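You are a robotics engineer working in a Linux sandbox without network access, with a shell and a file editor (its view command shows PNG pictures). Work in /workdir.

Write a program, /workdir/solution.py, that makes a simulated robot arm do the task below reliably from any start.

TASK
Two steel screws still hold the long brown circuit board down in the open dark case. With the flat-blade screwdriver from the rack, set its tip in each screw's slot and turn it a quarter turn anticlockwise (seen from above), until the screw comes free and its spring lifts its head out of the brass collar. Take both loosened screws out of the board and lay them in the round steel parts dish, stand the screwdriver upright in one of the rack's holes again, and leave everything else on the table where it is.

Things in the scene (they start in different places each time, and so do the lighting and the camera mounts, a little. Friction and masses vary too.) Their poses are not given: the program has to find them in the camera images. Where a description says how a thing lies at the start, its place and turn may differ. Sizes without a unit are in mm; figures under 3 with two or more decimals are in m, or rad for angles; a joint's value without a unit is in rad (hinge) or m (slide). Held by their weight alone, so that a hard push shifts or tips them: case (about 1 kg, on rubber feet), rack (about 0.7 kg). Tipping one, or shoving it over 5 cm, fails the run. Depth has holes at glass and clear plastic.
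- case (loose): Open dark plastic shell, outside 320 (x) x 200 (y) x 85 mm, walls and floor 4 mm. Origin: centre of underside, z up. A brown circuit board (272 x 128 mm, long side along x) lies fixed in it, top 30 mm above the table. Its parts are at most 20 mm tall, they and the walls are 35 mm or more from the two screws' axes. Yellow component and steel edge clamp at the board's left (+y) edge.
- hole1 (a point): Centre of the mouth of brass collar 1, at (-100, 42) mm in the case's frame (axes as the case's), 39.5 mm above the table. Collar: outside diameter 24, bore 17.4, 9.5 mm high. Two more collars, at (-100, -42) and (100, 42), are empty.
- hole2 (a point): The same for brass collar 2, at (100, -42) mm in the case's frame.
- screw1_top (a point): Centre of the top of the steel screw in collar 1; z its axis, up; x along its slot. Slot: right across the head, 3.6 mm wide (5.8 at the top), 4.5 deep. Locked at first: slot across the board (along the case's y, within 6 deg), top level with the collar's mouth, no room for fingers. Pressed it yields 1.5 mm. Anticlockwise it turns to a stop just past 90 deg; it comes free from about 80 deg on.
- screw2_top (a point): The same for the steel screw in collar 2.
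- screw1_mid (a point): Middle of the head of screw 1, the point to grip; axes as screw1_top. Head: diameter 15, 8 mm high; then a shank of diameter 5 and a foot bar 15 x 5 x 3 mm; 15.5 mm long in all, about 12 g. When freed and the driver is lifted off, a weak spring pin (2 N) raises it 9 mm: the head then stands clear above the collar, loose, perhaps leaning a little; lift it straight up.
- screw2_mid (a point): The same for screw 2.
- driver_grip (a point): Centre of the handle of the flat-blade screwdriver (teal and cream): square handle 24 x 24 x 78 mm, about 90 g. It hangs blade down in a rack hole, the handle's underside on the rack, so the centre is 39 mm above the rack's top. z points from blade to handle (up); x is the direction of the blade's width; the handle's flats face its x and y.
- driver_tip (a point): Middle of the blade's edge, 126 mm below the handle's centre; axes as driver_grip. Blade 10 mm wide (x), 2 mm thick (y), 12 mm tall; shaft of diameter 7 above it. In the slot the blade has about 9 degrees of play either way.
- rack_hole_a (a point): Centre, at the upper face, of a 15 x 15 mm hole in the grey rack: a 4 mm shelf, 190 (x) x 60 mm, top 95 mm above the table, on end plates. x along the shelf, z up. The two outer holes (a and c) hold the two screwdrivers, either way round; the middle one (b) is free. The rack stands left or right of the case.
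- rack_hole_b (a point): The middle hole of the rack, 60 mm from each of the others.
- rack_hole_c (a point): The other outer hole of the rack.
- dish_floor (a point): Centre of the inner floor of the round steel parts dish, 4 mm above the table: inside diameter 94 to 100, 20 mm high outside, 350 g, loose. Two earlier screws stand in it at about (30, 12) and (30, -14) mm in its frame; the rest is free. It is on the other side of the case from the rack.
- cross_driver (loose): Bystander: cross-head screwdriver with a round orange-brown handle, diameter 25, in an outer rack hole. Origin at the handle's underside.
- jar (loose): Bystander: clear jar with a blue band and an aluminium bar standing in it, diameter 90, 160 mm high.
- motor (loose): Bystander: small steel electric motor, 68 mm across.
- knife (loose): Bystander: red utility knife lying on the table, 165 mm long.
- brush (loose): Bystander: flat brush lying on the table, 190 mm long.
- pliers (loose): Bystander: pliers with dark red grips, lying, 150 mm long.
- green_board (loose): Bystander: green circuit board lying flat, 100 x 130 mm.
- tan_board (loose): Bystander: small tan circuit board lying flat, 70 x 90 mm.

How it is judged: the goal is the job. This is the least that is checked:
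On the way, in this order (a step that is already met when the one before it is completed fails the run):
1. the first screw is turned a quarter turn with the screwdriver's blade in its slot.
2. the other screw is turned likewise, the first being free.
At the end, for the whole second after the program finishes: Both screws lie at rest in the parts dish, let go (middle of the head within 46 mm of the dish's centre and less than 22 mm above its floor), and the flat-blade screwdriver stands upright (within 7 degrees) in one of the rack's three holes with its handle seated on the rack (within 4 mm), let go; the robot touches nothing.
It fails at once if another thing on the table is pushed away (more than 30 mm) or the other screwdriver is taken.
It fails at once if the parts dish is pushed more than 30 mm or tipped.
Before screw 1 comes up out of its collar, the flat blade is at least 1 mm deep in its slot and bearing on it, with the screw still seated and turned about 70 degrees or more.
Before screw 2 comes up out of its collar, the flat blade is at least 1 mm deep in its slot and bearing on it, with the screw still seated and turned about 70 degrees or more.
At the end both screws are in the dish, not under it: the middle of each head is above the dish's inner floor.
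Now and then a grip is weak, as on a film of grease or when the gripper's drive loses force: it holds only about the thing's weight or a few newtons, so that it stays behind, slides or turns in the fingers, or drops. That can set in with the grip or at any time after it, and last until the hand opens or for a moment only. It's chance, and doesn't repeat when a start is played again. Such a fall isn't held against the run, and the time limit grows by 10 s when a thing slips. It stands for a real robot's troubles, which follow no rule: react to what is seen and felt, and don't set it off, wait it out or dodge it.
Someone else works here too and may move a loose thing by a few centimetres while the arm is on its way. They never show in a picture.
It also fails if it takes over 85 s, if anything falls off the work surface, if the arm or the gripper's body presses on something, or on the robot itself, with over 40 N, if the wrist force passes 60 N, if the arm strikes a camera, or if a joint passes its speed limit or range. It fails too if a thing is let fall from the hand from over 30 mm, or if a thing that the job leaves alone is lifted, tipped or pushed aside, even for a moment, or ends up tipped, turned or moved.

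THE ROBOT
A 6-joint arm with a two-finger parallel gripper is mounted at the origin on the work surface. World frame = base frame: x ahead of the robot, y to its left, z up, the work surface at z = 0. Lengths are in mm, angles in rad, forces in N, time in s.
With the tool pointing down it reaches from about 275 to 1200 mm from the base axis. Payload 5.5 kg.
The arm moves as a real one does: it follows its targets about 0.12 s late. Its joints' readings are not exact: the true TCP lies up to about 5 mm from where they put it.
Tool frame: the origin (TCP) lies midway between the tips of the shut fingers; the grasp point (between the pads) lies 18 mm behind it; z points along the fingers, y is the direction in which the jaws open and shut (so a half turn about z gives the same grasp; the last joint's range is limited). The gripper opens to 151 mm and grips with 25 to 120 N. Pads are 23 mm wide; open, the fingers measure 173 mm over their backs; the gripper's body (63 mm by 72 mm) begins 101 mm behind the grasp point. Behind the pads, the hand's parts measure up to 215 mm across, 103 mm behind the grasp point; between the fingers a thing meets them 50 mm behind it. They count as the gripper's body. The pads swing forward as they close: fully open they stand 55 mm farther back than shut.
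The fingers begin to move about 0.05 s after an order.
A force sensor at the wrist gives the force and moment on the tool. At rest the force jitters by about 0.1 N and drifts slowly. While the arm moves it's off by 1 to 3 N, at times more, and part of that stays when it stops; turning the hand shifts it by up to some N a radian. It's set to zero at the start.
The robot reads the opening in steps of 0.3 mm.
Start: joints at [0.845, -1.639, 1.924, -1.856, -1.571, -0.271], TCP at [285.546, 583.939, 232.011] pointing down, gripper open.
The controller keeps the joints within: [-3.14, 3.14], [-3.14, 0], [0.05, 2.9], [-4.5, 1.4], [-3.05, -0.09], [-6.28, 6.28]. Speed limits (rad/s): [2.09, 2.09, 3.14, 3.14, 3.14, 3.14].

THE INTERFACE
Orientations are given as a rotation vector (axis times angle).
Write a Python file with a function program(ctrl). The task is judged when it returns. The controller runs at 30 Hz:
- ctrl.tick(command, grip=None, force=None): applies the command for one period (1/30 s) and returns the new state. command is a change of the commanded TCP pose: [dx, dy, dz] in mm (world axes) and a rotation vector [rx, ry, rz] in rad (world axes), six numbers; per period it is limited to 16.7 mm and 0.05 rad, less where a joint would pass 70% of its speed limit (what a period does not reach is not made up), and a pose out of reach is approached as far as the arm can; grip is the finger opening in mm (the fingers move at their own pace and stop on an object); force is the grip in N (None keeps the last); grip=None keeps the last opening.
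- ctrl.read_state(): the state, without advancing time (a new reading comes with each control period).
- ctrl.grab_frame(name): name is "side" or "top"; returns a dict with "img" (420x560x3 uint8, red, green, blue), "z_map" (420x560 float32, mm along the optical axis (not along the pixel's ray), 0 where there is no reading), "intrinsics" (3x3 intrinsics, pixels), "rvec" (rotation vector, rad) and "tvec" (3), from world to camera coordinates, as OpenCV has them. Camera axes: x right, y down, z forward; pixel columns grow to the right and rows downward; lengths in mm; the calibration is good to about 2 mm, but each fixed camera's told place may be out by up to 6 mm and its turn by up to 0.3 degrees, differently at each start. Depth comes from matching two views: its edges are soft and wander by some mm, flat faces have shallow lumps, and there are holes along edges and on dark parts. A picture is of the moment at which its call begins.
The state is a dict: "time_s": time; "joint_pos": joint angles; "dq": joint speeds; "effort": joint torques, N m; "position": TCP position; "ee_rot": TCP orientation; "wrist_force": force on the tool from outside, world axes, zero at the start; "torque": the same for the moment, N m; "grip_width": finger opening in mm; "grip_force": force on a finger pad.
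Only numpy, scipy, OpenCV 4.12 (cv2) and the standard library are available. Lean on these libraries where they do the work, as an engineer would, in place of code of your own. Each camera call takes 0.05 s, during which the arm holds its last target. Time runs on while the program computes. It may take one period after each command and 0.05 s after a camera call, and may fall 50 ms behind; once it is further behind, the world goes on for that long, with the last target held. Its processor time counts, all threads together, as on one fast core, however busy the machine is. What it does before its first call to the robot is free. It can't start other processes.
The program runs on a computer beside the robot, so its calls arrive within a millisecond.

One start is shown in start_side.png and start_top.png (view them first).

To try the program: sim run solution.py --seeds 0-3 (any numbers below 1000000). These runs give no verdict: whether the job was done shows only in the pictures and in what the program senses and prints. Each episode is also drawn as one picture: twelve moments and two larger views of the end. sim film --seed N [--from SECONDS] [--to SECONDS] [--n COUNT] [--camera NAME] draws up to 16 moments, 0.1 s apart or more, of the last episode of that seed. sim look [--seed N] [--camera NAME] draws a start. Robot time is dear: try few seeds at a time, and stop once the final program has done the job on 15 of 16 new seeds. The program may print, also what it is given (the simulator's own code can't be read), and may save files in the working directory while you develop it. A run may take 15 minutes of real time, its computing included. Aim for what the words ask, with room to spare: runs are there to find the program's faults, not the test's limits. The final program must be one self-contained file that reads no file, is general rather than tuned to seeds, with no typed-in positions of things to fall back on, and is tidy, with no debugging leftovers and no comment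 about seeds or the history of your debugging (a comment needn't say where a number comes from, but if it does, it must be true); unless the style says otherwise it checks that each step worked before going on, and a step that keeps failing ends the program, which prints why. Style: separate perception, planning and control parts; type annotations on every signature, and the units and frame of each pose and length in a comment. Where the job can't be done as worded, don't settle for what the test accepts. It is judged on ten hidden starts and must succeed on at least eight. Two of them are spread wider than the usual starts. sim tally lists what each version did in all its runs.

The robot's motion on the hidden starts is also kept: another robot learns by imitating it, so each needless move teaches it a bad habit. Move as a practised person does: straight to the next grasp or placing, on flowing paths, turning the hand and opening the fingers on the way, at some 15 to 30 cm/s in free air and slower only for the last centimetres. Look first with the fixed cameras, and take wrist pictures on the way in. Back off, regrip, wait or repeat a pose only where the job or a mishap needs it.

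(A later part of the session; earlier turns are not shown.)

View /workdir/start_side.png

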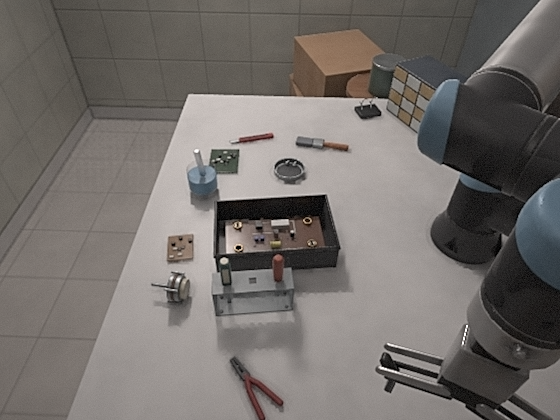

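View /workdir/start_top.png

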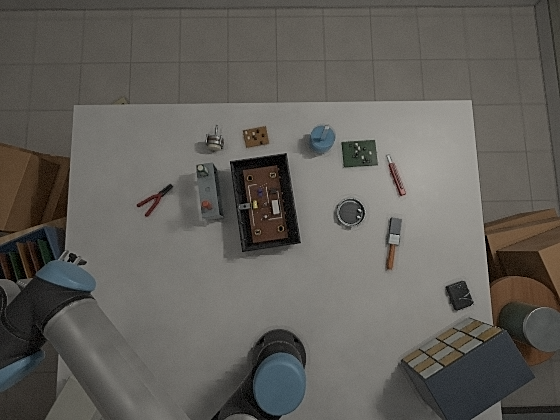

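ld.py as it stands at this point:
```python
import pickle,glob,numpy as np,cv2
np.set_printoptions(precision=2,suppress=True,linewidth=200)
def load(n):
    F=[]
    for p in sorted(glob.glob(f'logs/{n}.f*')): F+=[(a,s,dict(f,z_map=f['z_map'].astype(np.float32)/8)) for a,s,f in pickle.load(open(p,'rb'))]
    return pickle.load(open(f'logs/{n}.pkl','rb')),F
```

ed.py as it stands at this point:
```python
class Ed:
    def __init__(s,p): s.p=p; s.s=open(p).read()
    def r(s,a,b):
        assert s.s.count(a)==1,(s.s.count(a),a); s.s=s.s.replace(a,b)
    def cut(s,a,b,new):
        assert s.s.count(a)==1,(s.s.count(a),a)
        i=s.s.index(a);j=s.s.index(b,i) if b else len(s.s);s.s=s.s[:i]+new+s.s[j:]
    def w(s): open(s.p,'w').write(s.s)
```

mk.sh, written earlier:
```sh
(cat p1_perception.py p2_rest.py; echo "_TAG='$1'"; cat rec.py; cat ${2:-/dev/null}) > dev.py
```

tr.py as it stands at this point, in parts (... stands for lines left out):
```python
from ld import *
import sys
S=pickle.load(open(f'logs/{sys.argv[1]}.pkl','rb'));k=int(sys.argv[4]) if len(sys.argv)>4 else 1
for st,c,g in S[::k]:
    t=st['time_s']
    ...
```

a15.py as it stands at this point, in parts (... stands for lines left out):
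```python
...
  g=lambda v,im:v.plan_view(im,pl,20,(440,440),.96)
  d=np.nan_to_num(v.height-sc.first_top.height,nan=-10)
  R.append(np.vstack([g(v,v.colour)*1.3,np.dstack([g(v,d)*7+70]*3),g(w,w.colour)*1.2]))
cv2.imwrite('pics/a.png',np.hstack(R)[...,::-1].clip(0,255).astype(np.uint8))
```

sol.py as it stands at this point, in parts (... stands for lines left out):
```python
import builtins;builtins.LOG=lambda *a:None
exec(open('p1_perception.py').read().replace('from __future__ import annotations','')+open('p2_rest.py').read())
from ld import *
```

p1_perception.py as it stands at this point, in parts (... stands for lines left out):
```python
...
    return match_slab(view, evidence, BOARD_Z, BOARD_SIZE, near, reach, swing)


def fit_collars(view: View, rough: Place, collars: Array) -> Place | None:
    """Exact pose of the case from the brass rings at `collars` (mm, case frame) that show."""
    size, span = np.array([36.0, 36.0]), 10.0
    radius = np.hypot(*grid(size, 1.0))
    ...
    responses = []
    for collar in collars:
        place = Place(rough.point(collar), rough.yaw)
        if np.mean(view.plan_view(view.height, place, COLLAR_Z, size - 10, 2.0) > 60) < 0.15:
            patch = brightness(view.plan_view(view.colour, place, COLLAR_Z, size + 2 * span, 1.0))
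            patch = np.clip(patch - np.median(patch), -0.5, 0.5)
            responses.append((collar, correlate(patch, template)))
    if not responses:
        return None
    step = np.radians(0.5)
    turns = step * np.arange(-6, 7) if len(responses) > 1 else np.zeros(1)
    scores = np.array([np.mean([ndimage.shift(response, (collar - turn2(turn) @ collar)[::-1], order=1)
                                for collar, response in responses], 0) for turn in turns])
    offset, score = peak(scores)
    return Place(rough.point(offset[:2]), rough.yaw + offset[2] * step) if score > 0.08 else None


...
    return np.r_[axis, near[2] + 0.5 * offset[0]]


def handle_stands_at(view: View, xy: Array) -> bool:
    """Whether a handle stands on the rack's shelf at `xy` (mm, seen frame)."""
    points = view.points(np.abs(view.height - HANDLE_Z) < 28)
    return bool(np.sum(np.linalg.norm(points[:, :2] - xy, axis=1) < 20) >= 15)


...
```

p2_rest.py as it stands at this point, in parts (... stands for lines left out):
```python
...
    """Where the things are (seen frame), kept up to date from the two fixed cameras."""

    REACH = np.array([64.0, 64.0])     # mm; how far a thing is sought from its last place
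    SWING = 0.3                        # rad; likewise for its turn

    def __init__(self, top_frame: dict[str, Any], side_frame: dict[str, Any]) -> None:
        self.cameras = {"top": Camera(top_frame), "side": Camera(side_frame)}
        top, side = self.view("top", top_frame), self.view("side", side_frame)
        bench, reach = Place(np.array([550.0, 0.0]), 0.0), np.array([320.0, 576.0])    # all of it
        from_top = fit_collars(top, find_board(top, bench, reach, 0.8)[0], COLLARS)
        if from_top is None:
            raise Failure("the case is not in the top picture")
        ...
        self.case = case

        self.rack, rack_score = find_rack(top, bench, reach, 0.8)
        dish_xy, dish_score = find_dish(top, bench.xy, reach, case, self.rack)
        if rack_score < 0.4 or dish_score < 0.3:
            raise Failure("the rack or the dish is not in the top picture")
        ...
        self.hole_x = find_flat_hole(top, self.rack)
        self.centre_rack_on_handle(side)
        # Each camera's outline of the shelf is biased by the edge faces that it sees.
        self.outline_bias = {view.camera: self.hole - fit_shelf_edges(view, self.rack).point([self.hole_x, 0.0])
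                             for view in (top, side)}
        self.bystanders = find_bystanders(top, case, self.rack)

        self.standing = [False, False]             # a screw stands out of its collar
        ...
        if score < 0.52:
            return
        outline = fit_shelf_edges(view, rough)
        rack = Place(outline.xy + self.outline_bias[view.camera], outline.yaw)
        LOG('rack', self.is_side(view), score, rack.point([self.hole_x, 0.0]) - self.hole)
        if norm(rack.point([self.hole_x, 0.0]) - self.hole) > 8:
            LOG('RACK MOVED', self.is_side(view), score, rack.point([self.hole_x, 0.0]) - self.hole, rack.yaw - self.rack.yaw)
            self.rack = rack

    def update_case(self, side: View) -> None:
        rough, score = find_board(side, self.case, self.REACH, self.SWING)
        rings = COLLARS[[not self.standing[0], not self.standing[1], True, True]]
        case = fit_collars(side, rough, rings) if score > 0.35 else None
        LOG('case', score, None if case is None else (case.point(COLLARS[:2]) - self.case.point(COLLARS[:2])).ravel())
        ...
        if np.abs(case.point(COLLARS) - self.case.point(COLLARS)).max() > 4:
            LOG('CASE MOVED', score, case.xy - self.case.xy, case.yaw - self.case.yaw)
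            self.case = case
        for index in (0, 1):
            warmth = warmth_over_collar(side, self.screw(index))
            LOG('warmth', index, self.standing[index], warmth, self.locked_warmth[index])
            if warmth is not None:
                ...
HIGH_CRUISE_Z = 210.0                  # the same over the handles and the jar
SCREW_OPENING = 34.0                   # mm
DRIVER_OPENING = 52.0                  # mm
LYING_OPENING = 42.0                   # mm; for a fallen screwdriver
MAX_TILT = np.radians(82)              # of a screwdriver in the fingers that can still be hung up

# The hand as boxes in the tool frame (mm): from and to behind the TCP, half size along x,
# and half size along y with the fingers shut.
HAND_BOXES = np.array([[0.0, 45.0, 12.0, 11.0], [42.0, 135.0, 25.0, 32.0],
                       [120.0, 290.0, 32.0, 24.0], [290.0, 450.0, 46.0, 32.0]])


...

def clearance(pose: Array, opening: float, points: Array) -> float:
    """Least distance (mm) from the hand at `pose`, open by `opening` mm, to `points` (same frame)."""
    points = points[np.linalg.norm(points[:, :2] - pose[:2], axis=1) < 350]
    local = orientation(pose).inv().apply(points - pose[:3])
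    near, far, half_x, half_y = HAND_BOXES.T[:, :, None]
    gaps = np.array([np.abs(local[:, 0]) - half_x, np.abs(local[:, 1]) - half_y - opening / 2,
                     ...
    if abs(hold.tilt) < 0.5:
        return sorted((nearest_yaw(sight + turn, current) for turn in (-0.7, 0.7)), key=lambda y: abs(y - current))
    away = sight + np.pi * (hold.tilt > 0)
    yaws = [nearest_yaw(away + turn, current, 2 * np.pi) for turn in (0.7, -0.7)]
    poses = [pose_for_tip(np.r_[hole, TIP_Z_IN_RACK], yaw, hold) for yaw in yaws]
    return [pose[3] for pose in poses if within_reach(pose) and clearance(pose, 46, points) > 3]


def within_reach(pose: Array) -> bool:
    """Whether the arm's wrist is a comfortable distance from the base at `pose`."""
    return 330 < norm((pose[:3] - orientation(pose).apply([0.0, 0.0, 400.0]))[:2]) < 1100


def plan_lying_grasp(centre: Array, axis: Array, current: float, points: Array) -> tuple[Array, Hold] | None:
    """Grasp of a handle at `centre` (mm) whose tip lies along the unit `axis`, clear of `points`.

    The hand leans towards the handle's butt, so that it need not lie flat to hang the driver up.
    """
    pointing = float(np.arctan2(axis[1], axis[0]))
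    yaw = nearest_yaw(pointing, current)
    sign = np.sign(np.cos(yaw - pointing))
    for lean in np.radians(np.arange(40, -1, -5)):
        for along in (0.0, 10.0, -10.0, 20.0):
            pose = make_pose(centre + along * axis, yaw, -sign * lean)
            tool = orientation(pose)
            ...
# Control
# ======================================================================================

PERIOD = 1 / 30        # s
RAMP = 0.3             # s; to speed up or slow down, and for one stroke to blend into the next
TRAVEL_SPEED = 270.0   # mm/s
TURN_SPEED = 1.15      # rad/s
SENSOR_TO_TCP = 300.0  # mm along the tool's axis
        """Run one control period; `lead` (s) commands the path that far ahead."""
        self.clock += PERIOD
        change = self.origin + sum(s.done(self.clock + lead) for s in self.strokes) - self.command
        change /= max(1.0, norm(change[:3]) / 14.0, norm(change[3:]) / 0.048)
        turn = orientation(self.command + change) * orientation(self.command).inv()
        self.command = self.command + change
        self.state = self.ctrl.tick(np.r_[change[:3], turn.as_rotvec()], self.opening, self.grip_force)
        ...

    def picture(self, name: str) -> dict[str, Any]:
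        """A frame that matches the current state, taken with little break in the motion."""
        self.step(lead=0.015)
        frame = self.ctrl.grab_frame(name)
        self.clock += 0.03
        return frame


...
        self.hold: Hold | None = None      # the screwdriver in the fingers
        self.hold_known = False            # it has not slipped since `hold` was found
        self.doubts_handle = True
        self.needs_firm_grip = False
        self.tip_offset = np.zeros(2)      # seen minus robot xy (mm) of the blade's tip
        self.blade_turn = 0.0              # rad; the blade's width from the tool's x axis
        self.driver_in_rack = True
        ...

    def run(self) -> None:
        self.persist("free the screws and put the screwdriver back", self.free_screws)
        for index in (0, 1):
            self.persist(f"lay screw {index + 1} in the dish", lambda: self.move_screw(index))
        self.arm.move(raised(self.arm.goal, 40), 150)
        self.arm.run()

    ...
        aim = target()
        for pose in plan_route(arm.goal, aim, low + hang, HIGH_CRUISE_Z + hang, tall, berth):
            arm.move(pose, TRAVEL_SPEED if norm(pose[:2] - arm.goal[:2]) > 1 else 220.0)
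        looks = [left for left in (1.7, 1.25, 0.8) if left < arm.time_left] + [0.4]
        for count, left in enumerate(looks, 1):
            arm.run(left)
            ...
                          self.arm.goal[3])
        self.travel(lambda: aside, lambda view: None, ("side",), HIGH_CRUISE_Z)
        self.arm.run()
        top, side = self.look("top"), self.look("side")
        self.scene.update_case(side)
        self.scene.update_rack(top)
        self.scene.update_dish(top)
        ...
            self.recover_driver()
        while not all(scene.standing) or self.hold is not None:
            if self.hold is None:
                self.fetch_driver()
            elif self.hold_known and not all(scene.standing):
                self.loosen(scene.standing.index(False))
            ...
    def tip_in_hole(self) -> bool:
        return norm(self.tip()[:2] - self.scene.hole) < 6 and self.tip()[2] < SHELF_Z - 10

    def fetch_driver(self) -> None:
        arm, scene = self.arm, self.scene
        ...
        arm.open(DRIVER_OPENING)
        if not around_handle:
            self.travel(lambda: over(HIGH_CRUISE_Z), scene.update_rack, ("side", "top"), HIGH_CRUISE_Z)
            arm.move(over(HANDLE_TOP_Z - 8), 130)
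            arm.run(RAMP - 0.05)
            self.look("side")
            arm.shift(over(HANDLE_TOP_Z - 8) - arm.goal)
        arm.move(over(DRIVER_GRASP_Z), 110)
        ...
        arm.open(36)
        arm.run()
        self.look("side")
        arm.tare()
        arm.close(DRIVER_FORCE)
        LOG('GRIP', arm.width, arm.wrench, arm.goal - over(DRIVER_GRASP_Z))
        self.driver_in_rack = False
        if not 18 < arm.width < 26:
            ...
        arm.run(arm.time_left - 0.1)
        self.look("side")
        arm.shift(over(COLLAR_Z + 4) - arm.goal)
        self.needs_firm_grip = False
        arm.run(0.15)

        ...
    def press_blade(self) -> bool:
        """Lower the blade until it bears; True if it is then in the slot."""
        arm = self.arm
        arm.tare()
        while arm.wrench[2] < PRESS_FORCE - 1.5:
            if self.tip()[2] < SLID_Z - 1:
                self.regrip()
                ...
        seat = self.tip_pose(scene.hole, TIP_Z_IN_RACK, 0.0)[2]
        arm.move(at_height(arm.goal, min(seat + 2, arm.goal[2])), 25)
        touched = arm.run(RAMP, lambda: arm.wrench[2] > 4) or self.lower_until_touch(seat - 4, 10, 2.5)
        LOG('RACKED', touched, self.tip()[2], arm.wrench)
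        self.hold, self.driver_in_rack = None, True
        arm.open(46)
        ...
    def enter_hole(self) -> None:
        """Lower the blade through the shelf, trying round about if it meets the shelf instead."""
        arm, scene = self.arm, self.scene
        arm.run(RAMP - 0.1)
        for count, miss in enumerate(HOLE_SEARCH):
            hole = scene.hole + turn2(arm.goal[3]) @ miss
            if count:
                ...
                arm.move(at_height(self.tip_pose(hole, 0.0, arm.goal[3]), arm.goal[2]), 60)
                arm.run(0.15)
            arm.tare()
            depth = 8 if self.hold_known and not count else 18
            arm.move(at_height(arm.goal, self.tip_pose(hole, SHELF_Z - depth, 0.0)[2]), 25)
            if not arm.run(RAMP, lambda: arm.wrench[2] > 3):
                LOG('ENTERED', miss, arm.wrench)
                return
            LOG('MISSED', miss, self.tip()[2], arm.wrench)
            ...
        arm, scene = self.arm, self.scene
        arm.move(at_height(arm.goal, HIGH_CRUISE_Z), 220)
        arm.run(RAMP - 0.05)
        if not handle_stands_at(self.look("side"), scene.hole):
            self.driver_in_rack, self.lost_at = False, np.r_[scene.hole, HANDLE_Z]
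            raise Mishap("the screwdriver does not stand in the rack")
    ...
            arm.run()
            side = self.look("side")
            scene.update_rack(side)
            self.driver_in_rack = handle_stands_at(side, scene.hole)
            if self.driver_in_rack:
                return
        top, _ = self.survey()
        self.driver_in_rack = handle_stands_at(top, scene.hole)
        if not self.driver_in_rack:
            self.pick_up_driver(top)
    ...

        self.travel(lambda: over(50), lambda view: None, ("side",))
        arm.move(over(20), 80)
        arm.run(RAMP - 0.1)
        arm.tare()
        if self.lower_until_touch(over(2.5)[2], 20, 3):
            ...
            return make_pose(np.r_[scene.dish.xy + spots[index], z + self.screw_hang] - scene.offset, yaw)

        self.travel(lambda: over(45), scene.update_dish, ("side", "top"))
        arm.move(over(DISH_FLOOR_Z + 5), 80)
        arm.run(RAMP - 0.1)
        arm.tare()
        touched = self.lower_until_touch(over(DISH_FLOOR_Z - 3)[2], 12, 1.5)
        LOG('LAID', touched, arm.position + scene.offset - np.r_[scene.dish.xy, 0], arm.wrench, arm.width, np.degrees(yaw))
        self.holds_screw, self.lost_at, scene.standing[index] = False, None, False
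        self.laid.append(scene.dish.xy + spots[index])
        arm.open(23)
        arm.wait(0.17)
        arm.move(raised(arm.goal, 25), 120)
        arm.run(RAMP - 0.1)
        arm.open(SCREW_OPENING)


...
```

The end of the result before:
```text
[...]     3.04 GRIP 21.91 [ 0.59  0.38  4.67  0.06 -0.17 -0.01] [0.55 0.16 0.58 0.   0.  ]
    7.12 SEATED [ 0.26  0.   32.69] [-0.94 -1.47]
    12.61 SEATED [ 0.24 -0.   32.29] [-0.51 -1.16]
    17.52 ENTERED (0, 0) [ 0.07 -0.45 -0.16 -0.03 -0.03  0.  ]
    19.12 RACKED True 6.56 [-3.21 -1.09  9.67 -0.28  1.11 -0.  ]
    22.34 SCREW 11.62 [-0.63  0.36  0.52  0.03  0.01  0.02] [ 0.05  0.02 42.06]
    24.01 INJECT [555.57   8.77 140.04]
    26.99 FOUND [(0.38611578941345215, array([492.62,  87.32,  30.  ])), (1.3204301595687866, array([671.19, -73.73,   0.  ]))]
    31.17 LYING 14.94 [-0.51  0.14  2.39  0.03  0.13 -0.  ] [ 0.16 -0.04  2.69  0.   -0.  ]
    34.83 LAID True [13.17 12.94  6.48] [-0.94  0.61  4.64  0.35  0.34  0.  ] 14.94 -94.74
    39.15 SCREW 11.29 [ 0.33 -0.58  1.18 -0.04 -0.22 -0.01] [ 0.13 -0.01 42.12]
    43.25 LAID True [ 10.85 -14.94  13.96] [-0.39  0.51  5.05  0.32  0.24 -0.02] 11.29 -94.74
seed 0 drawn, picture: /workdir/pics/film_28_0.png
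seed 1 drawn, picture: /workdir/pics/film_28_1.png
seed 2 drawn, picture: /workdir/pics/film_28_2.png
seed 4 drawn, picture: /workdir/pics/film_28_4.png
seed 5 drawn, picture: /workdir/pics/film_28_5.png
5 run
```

```bash
cd /workdir; cat > plot.py <<'E'
from ld import *
import sys
from scipy.spatial.transform import Rotation
S=pickle.load(open(f'logs/{sys.argv[1]}.pkl','rb'))
t=np.array([s[0]['time_s'] for s in S]);P=np.array([s[0]['position'] for s in S])
y=np.unwrap([Rotation.from_rotvec(s[0]['ee_rot']).as_euler('ZYX')[0] for s in S])
v=np.linalg.norm(np.diff(P,axis=0),axis=1)/np.diff(t);w=abs(np.diff(y))/np.diff(t)
im=np.full((1000,1900,3),255,np.uint8);k=1880/t[-1]
def pl(t,a,y0,s,c): cv2.polylines(im,[np.c_[t*k,y0-a*s].astype(np.int32)],False,c,1,cv2.LINE_AA)
for i in range(0,int(t[-1])+1,2): cv2.line(im,(int(i*k),0),(int(i*k),1000),(225,)*3);cv2.putText(im,str(i),(int(i*k),995),0,.45,0)
pl(t[1:],v,350,1,(0,0,200));pl(t[1:],w,350,100,(200,0,0));pl(t,P[:,2],700,1,(0,0,0));pl(t,np.array([s[0]['grip_width'] for s in S]),700,2,(0,150,0))
pl(t,np.array([s[0]['wrist_force'][2] for s in S]),900,12,(0,0,200))
cv2.imwrite('pics/a.png',im)
E
python3 plot.py d_42195; grep -h " case " logs/d_41388.txt | awk '{print $1,$3,$4,$5,$6,$7,$8}' | paste - - -; grep -h " rack " logs/d_*.txt | awk '{$1="";$2="";print}' | paste - - - - - -
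```

View /workdir/pics/a.png

```text
4.22 0.39 [-0.12 -0.11 0.18 0.37] 	4.70 0.39 [-0.34 -0.34 -0.16 -0.05] 	5.15 0.52 [-0.07 -0.32 0.12 -0.01] 
5.57 0.61 [-0.25 -0.11 -0.24 -0.09] 	9.53 0.57 [ 0.5 2.12 -0.87 -0.04]	10.02 0.60 [-0.02 -0.24 0.1 -0.05] 
11.65 0.55 [-0.25 -0.57 0.13 0.04] 	12.55 0.26 None    	13.45 0.26 None    
14.32 0.27 None    	28.75 0.29 None    	29.23 0.44 [-2.86 -0.37 1.16 6.27] 
29.72 0.59 [ 2.89 -0.29 -0.75 -6.31]	30.13 0.60 [-0.13 0.28 -0.28 0.04] 	35.08 0.53 [-0.32 -0.06 -0.15 0.21] 
35.98 0.31 None    	39.43 0.26 None    	39.88 0.37 [-0.38 -0.37 0.03 0.29] 
40.37 0.43 [ 0.16 2.51 -1.14 0.46]	40.78 0.54 [ 0.68 4.9 -2.07 0.61]	46.72 0.61 [-0.91 -4.9 1.93 -0.47] 
47.17 0.61 [ 0.19 0.15 -0.07 -0.27]	47.65 0.61 [0.14 0.04 0.2 0.14] 	48.07 0.61 [ 0.36 0.49 -0.08 -0.2
  True 0.69 [0.07 0.86]	  False 0.69 [ 1.09 -0.82]	  True 0.57 [-0.5 0.66]	  False 0.71 [ 1.39 -0.41]	  True 0.73 [-0.03 0.97]	  True 0.73 [ 0.1 -0.24]
  True 0.71 [0.06 0.73]	  True 0.72 [-0.1 0.51]	  False 0.71 [ 0.04 -0.69]	  True 0.72 [-0.06 0.57]	  True 0.74 [0.09 0.81]	  True 0.68 [ 0.12 -0.31]
  False 0.66 [0.38 0.41]	  True 0.67 [ 0.16 -2.54]	  False 0.67 [ 0.08 -0.36]	  True 0.72 [-0.23 -0.64]	  True 0.71 [-0.18 -0.54]	  False 0.67 [0.15 0.2 ]
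  True 0.72 [ 0.05 -0.43]	  False 0.66 [0.03 0.24]	  True 0.69 [-1.5 0.86]	  False 0.68 [-0.09 -0.64]	  False 0.64 [-0.17 1.16]	  True 0.59 [-0.63 -0.62]
  False 0.67 [-0.1 0.81]	  True 0.58 [0.01 0.76]	  False 0.67 [-0.01 -0.07]	  True 0.59 [ 0.02 -0.12]	  True 0.59 [-0.5 -0.02]	  True 0.57 [-0.89 -0.31]
  True 0.53 [-0.62 -0.66]	  False 0.67 [ 0.32 -0.53]	  False 0.55 [-0.02 -0.62]	  True 0.57 [0.35 0.73]	  False 0.69 [ 0.5 -0.09]	  True 0.61 [-0.27 0.24]
  True 0.59 [-1.04 0.07]	  False 0.65 [-0.18 -1.12]
```

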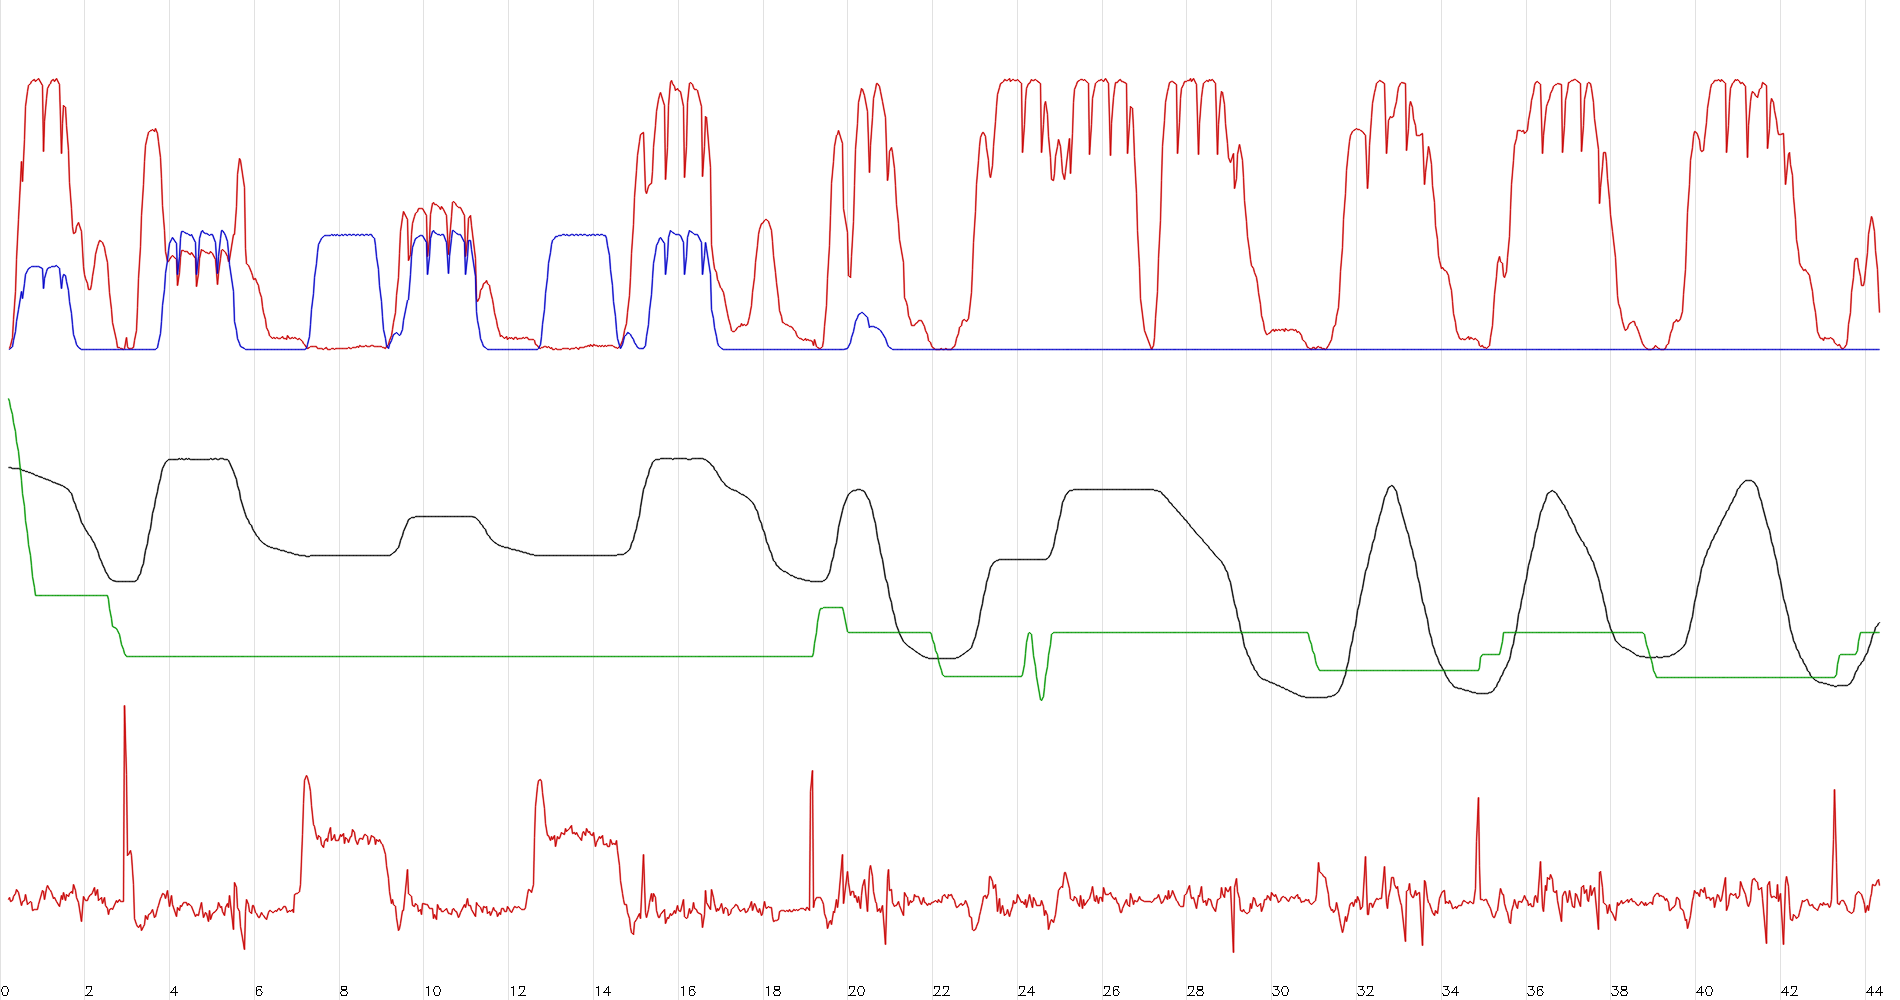

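```bash
cd /workdir; python3 - <<'E'
from ed import *
e=Ed('p1_perception.py')
e.r('''collars: Array) -> Place | None:
    """Exact pose of the case from the brass rings at `collars` (mm, case frame) that show."""''','''collars: Array) -> tuple[Place, int]:
    """Exact pose of the case from the brass rings at `collars` (mm, case frame); how many show."""''')
e.r('''        if np.mean(view.plan_view(view.height, place, COLLAR_Z, size - 10, 2.0) > 60) < 0.15:
''','''        behind_wall = np.mean(view.plan_view(view.height, place, COLLAR_Z, size - 10, 2.0) > 60) > 0.15
        behind_hand = np.any(view.plan_view(view.height, place, COLLAR_Z, size, 2.0) > WALL_Z + 15)
        if not (behind_wall or behind_hand):
''')
e.r("    if not responses:\n        return None\n","    if not responses:\n        return rough, 0\n")
e.r("    return Place(rough.point(offset[:2]), rough.yaw + offset[2] * step) if score > 0.08 else None","    return Place(rough.point(offset[:2]), rough.yaw + offset[2] * step), len(responses) if score > 0.08 else 0")
e.r('''def handle_stands_at(view: View, xy: Array) -> bool:
    """Whether a handle stands on the rack's shelf at `xy` (mm, seen frame)."""
    points = view.points(np.abs(view.height - HANDLE_Z) < 28)
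''','''def handle_stands_at(view: View, xy: Array, hand_z: float) -> bool:
    """Whether a handle stands on the shelf at `xy`, below the hand at `hand_z` (mm, seen frame)."""
    points = view.points((view.height > SHELF_Z + 11) & (view.height < min(hand_z, HANDLE_TOP_Z + 15) - 8))
''')
e.w()
e=Ed('p2_rest.py')
e.cut("        from_top = fit_collars","        dish_xy, dish_score",'''        from_top, top_rings = fit_collars(top, find_board(top, bench, reach, np.pi / 2)[0], COLLARS)
        rough, _ = find_board(side, from_top, np.array([24.0, 24.0]), 0.1)
        case, self.case_rings = fit_collars(side, Place(rough.xy, from_top.yaw), COLLARS)
        if min(top_rings, self.case_rings) < 2:
            raise Failure("the case and its collars do not show in both pictures")
        top.camera.centre[:2] += case.xy - from_top.xy
        self.case = case

        self.rack, rack_score = find_rack(top, bench, reach, np.pi / 2)
''')
e.r('''        self.outline_bias = {view.camera: self.hole - fit_shelf_edges(view, self.rack).point([self.hole_x, 0.0])
                             for view in (top, side)}
''','''        self.outline_bias = {view.camera: self.hole - fit_shelf_edges(view, self.rack).point([self.hole_x, 0.0])
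                             for view in (top, side) if find_rack(view, self.rack, self.REACH, 0.1)[1] > 0.5}
''')
e.r("outline.xy + self.outline_bias[view.camera]","outline.xy + self.outline_bias.get(view.camera, 0.0)")
e.r("self.hole) > 8:\n","self.hole) > (6 if view.camera in self.outline_bias else 11):\n")
e.cut("        rings = COLLARS[[not","        for index in (0, 1):\n            warmth",'''        case, rings = fit_collars(side, rough, COLLARS[[not self.standing[0], not self.standing[1], True, True]])
        LOG('case', score, rings, (case.point(COLLARS[:2]) - self.case.point(COLLARS[:2])).ravel())
        if score < 0.35 or rings == 0:
            return
        moved = np.linalg.norm(case.point(COLLARS) - self.case.point(COLLARS), axis=1).max()
        if moved > self.CASE_DOUBT[rings] or rings > self.case_rings:
            LOG('CASE MOVED', score, rings, case.xy - self.case.xy, case.yaw - self.case.yaw)
            self.case, self.case_rings = case, rings
''')
e.r("    SWING = 0.3                        # rad; likewise for its turn\n","    SWING = 0.3                        # rad; likewise for its turn\n    CASE_DOUBT = {1: 14.0, 2: 7.0, 3: 3.5, 4: 3.0}     # mm a fit may be off, by the rings in it\n")
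e.cut('def within_reach','def plan_lying_grasp','''def within_reach(pose: Array) -> bool:
    """Whether the arm can take a leaning `pose` with its wrist off the table and not stretched flat."""
    tool = orientation(pose).apply([0.0, 0.0, 1.0])
    wrist = pose[:3] - WRIST_TO_TCP * tool
    radius = norm(wrist[:2])
    if not 330 < radius < 1100:
        return False
    base = float(np.arctan2(wrist[1], wrist[0]) - np.arcsin(ARM_SIDE_OFFSET / radius))
    outward, sideways = tool @ heading(base), tool @ heading(base + np.pi / 2)
    forearm_end_z = wrist[2] - WRIST_LINK * outward / max(np.hypot(outward, tool[2]), 1e-6)
    return bool(abs(sideways) < 0.9 and forearm_end_z > 180)


''')
e.r("MAX_TILT = np.radians(82)  ","MAX_TILT = np.radians(92)  ")
e.r("LYING_OPENING = 42.0 ","LYING_OPENING = 40.0 ")
e.r("# The hand as boxes","# The arm, roughly (mm): the wrist's centre from the TCP, from the forearm's end, and from the\n# upright plane through the base axis.\nWRIST_TO_TCP, WRIST_LINK, ARM_SIDE_OFFSET = 415.0, 120.0, 174.0\n\n# The hand as boxes")
e.r("[290.0, 450.0, 46.0, 32.0]","[290.0, 480.0, 46.0, 32.0]")
e.r("axis=1) < 350]\n    local","axis=1) < 550]\n    local")
e.r("for turn in (0.7, -0.7)]\n    poses","for turn in (0.7, -0.7, 0.95, -0.95)]\n    poses")
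e.r("for along in (0.0, 10.0, -10.0, 20.0)","for along in (0.0, 10.0, -10.0, 20.0, 28.0)")
e.r("TRAVEL_SPEED = 270.0","TRAVEL_SPEED = 250.0")
e.r('''        change /= max(1.0, norm(change[:3]) / 14.0, norm(change[3:]) / 0.048)
''','''        x, y = self.command[:2]
        base_turn = (x * change[1] - y * change[0]) / (x * x + y * y)
        # Stay within what the controller and the joints pass in a period; it would drop the rest.
        change /= max(1.0, norm(change[:3]) / 16.0, norm(change[3:]) / 0.049,
                      abs(base_turn) / 0.04, abs(change[3] - base_turn) / 0.065)
''')
e.r("self.step(lead=0.015)","self.step(lead=PICTURE_TIME / 2)");e.r("self.clock += 0.03\n","self.clock += PICTURE_TIME\n")
e.r("PERIOD = 1 / 30        # s\n","PERIOD = 1 / 30        # s\nPICTURE_TIME = 0.05    # s\n")
e.r("(1.7, 1.25, 0.8) if left","(1.6, 0.95) if left")
e.cut('''            arm.move(over(HANDLE_TOP_Z - 8), 130)''','''        arm.tare()
        arm.close(DRIVER_FORCE)
        LOG('GRIP''','''        arm.move(over(HANDLE_Z), 130)
        arm.run(0.0 if around_handle else RAMP + 0.1)
        scene.update_rack(self.look("side"))
        arm.shift(over(HANDLE_Z) - arm.goal)
        arm.move(over(DRIVER_GRASP_Z), 70)
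        arm.run(0.2)
        arm.open(36)
        arm.run(0.05)
        self.look("side")
''')
e.r('''        self.look("side")
        arm.shift(over(COLLAR_Z + 4)''','''        scene.update_case(self.look("side"))
        arm.shift(over(COLLAR_Z + 4)''')
e.r('''        self.look("side")
        arm.shift(over(SHELF_Z + 4)''','''        scene.update_rack(self.look("side"))
        arm.shift(over(SHELF_Z + 4)''')
e.r('''            self.look("side")
            arm.shift(over(SCREW_TOP_Z + 3)''','''            scene.update_case(self.look("side"))
            arm.shift(over(SCREW_TOP_Z + 3)''')
e.cut('''        self.needs_firm_grip = False
        if self.tip_in_hole():''',"        LOG('RACKED'",'''        overshoot = 4.0                            # mm past the expected seat to feel for it
        if self.tip_in_hole():
            arm.run()
            arm.tare()
        else:
            if self.hold_known:
                self.bring_over_hole()
            else:
                self.straighten_over_hole()
                overshoot = 14.0
            self.needs_firm_grip = False
            self.enter_hole()
            arm.move(at_height(arm.goal, self.tip_pose(scene.hole, TIP_Z_IN_RACK + 6 + overshoot, 0.0)[2]), 130)
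            if arm.run(RAMP, lambda: arm.wrench[2] > 8):
                raise Mishap("the screwdriver caught on the way into the rack")
        seat = self.tip_pose(scene.hole, TIP_Z_IN_RACK, 0.0)[2]
        arm.move(at_height(arm.goal, min(seat + 2, arm.goal[2])), 25)
        touched = arm.run(RAMP, lambda: arm.wrench[2] > 4) or self.lower_until_touch(seat - overshoot, 10, 2.5)
''')
e.r("depth = 8 if self.hold_known and not count else 18","depth = 8 if self.hold_known and not count and not arm.grip_is_weak else 22")
e.r("lambda: arm.wrench[2] > 3):\n                LOG('ENTERED'","lambda: arm.wrench[2] > 2.5):\n                LOG('ENTERED'")
e.r('handle_stands_at(self.look("side"), scene.hole)','handle_stands_at(self.look("side"), scene.hole, arm.position[2])')
e.r('handle_stands_at(side, scene.hole)','handle_stands_at(side, scene.hole, arm.position[2])')
e.r('handle_stands_at(top, scene.hole)','handle_stands_at(top, scene.hole, arm.position[2])')
e.r('''        arm.run(RAMP - 0.1)
        arm.open(SCREW_OPENING)
''','''        arm.run(RAMP - 0.1)
''')
e.r("        arm.move(raised(arm.goal, 25), 120)\n        arm.run(RAMP - 0.1)\n","        arm.move(raised(arm.goal, 40), 150)\n        arm.run(RAMP)\n")
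e.r("raised(self.arm.goal, 40), 150)","raised(self.arm.goal, 60), 120)")
e.r("over(DISH_FLOOR_Z + 5), 80)","over(DISH_FLOOR_Z + 3.5), 80)");e.r("over(DISH_FLOOR_Z - 3)[2], 12, 1.5","over(DISH_FLOOR_Z - 3)[2], 9, 1.5")
e.w()
E
cat > f3.py <<'E'
_J=[None];_init=Job.__init__
def _i(self,c): _J[0]=self;_init(self,c)
Job.__init__=_i
_st={}
def _once(k,c):
    if k not in _st and c: _st[k]=1;LOG('INJECT',k);return True
def _weak(g,j,grease):
    if _st.get('weak'):
        if g is not None and g>25: _st['weak']=False;return g
        return _st['weak']
    return g
def _mv(p,d,a): return Place(p.xy+np.array(d),p.yaw+a)
_tick=_Rec.tick
def _t(s,c,g=None,f=None):
    st=_tick(s,c,g,f)
    if _st.get('weak') and _st.get('grease') and st['grip_width']>12: st=dict(st,grip_force=70.)
    return st
_Rec.tick=_t
def _FAULT(s,g,f):
    j=_J[0]
    if not hasattr(j,'laid'): return g,f
    key=int(abs(s.F[0][2]['tvec'][1])*1000)%100000
    _PLAN[key](j,j.scene,j.arm)
    return _weak(g,j,0),f
def _turning(j,a,sc,i,ang): return j.hold is not None and j.tip()[2]<36 and norm(j.tip()[:2]-sc.screw(i))<5 and a.pose[3]>sc.case.yaw-np.pi/2+ang
def _p0(j,sc,a):   # drive loss in the turn, then on the way back
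    if _once('w1',_turning(j,a,sc,0,.6)): _st['weak']=23.8
    if _once('w2',j.hold is not None and all(sc.standing) and j.tip()[2]>110): _st['weak']=23.8
def _p1(j,sc,a):   # grease in the turn; things moved late
    if _once('w1',_turning(j,a,sc,1,.5)): _st['weak']=23.85;_st['grease']=1
    if _once('rack',norm(a.position[:2]-sc.hole)<150): sc.rack=_mv(sc.rack,[25,-25],.1)
    if _once('case',j.hold is not None and norm(a.position[:2]-sc.screw(0))<120): sc.case=_mv(sc.case,[-25,25],-.08)
    if _once('dish',j.holds_screw and norm(a.position[:2]-sc.dish.xy)<100): sc.dish=_mv(sc.dish,[25,25],0)
def _p2(j,sc,a):   # moved rack on return, case before pick
    if _once('rack',all(sc.standing) and norm(a.position[:2]-sc.hole)<150): sc.rack=_mv(sc.rack,[25,-25],.1)
    if _once('case',all(sc.standing) and j.hold is None and norm(a.position[:2]-sc.screw(0))<150): sc.case=_mv(sc.case,[-25,25],-.08)
    if _once('case2',len(j.laid)==1 and norm(a.position[:2]-sc.screw(1))<100): sc.case=_mv(sc.case,[30,10],.05)
    if _once('g',j.hold is not None and j.tip()[2]>100): _st['weak']=23.85;_st['grease']=1
def _p3(j,sc,a):   # crosswise blade
    if _once('x',True):
        global nearest_yaw
        _n=nearest_yaw
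        def ny(y,c,p=np.pi):
            import sys
            if sys._getframe(1).f_code.co_name=='fetch_driver' and _once('xx',True): return _n(y+np.pi/2,c,p)
            return _n(y,c,p)
        nearest_yaw=ny
_PLAN={48351:_p0,50281:_p1,41388:_p2,27185:_p3}
_run=Job.run
def _r(self):
    if int(abs(self.arm.ctrl.F[0][2]['tvec'][1])*1000)%100000==27185: _p3(0,0,0)
    _run(self)
Job.run=_r
E
sh mk.sh e f3.py; sim run dev.py --seeds 0-3
```

```text
seed 0: ran (38.43 s, 0.07 s of it while the program computed)
  peaks (forces smoothed over 0.04 s; joint_speed as a share of its limit): {'wrist_N': 12.13, 'joint_speed': 0.5}
  printed:
    7.5 s: the grip gave way, taking hold again
    15.3 s: the grip went weak
    LOG logs/e_48351 t=37.0
    2.83 GRIP 21.91 [ 0.56  0.35  5.2   0.1  -0.11  0.  ] [ 0.64 -0.2  -0.35 -0.    0.  ]
    6.60 SEATED [ 0.07  0.03 34.3 ] [-1.4  -0.33]
    7.40 INJECT w1
    12.53 SEATED [ 0.33 -0.05 32.98] [-0.14 -1.3 ]
    15.20 INJECT w2
    17.57 HOLD (array([ -2.02,   0.  , 106.66]), np.float64(-0.42440361277218913))
    18.45 HOLD (array([  1.99,   0.  , 105.9 ]), np.float64(0.32742473559064483))
    20.33 ENTERED (0, 0) [-0.06 -0.21  0.12 -0.02 -0.01 -0.  ]
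    21.70 RACKED True 10.31 [-2.54 -0.96 12.74 -0.35  0.9   0.01]
    25.03 SCREW 11.62 [-0.33  0.57  1.54  0.01 -0.07 -0.  ] [ 0.1   0.02 42.08]
    28.88 LAID True [-9.09 16.07 13.41] [-0.03  0.26  2.6   0.11  0.08 -0.  ] 11.62 -101.11
    32.32 SCREW 11.62 [ 0.59  0.09  2.73 -0.01 -0.17  0.  ] [ 0.24 -0.02 42.19]
    35.73 LAID True [-14.4  -11.45  13.49] [-1.16  0.85  6.2   0.32  0.32 -0.  ] 11.62 -101.11
seed 1: ran (39.45 s, 0.12 s of it while the program computed)
  peaks (forces smoothed over 0.04 s; joint_speed as a share of its limit): {'wrist_N': 10.55, 'joint_speed': 0.56}
  printed:
    LOG logs/e_50281 t=38.0
    3.52 INJECT rack
    3.79 RACK MOVED True 0.60 [-25.54  30.96] -0.09
    5.38 GRIP 21.91 [ 0.33  0.38  5.73  0.04 -0.04  0.01] [-2.54 -0.88 -0.64  0.    0.  ]
    7.34 INJECT case
    7.74 CASE MOVED 0.62 4 [ 24.94 -25.17] 0.08
    9.34 SEATED [ 0.21  0.01 33.91] [-0.64 -2.04]
    14.57 SEATED [ 0.18  0.05 34.27] [ 0.56 -2.53]
    15.28 INJECT w1
    19.81 ENTERED (0, 0) [-0.07 -0.41  0.22  0.02 -0.04 -0.  ]
    21.18 RACKED True 7.52 [-0.05  0.98  5.15  0.28  0.08  0.01]
    25.26 SCREW 11.29 [ 0.2  -0.36  1.51  0.01  0.04  0.  ] [ 0.03 -0.03 42.01]
    27.06 INJECT dish
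    27.52 DISH MOVED True 0.81 [-25.26 -24.86]
    28.91 LAID True [-7.84 20.94 12.52] [-0.55 -0.35  2.24  0.01  0.09  0.  ] 11.29 -79.74
    32.88 SCREW 11.29 [-0.39  0.49  1.76  0.02  0.03 -0.  ] [ 0.05 -0.01 42.06]
    36.69 LAID True [-2.84 -6.61 12.53] [-0.28 -0.25  3.47  0.05  0.27  0.  ] 11.29 -79.74
seed 2: ran (36.02 s, 0.05 s of it while the program computed)
  peaks (forces smoothed over 0.04 s; joint_speed as a share of its limit): {'wrist_N': 9.18, 'joint_speed': 0.43}
  printed:
    LOG logs/e_41388 t=34.6
    3.03 GRIP 22.24 [ 0.46 -0.09  5.18  0.05 -0.08  0.01] [-0.04 -0.32 -0.77  0.    0.  ]
    3.73 INJECT g
    6.93 SEATED [ 0.33 -0.05 34.26] [-0.    0.01]
    12.27 SEATED [ 0.11  0.03 33.29] [-0.32  0.39]
    16.37 INJECT rack
    16.67 RACK MOVED True 0.75 [-24.36  19.79] -0.09
    17.73 ENTERED (0, 0) [ 0.17 -0.32  0.11 -0.01  0.01  0.  ]
    19.03 RACKED True 8.14 [-0.46 -0.15  2.76 -0.1   0.18 -0.  ]
    20.90 INJECT case
    20.93 CASE MOVED 0.40 1 [ 24.93 -24.55] 0.08
    23.02 SCREW 11.62 [-0.28  0.56  1.57  0.01 -0.02  0.  ] [ 0.04 -0.02 42.03]
    26.77 LAID True [-2.93  6.56 12.82] [-0.54 -0.35  1.97  0.08  0.05  0.01] 11.62 -99.60
    27.43 CASE MOVED 0.60 3 [ 0.27 -0.62] 0.01
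    28.30 INJECT case2
    28.63 CASE MOVED 0.61 3 [-30.14 -10.2 ] -0.05
    30.20 SCREW 11.29 [ 0.34 -0.07  2.03 -0.03 -0.18 -0.  ] [ 0.2  -0.09 42.16]
    33.32 LAID True [ -7.62 -21.06  15.47] [-0.31  0.46  2.86  0.17  0.2   0.  ] 11.29 -99.60
seed 3: ran (43.42 s, 0.07 s of it while the program computed)
  peaks (forces smoothed over 0.04 s; joint_speed as a share of its limit): {'wrist_N': 9.61, 'joint_speed': 0.37}
  printed:
    35.4 s: the grip went weak
    LOG logs/e_27185 t=42.0
    0.00 INJECT x
    0.00 INJECT xx
    5.12 GRIP 22.58 [ 0.16 -0.14  6.55  0.08  0.11 -0.  ] [-0.77 -0.39 -0.37  0.    0.  ]
    8.28 PECK (0, 0) 0.00 37.91
    9.25 PECK (3, 0) 0.00 37.48
    10.22 PECK (-3, 0) 0.00 37.84
    12.78 SEATED [ 0.14  0.07 33.48] [-0.87  0.21]
    18.97 SEATED [ 0.08  0.05 33.81] [-1.5   0.13]
    23.43 ENTERED (0, 0) [ 0.4   0.03 -0.16  0.02 -0.03  0.  ]
    24.77 RACKED True 8.04 [-1.12  1.05  9.1   0.44  0.54  0.01]
    28.45 SCREW 11.62 [ 0.17  0.05  2.75  0.12  0.06 -0.  ] [ 0.15  0.03 42.14]
    31.53 LAID True [ 4.25 -5.84 12.57] [-1.55  0.38  6.96 -0.04  0.59 -0.01] 11.62 91.86
    35.23 SCREW 11.62 [-0.4   0.26  1.04  0.01  0.02 -0.  ] [ 0.04  0.01 42.04]
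    37.00 SCREW 11.62 [-0.24 -0.05 -0.7   0.06 -0.    0.  ] [ 0.11  0.04 42.12]
    40.72 LAID True [ 3.3  22.15 12.83] [-1.61 -0.11  6.09 -0.06  0.56  0.01] 11.62 91.86
seed 0 drawn, picture: /workdir/pics/film_32_0.png
seed 1 drawn, picture: /workdir/pics/film_32_1.png
seed 2 drawn, picture: /workdir/pics/film_32_2.png
seed 3 drawn, picture: /workdir/pics/film_32_3.png
4 run
```

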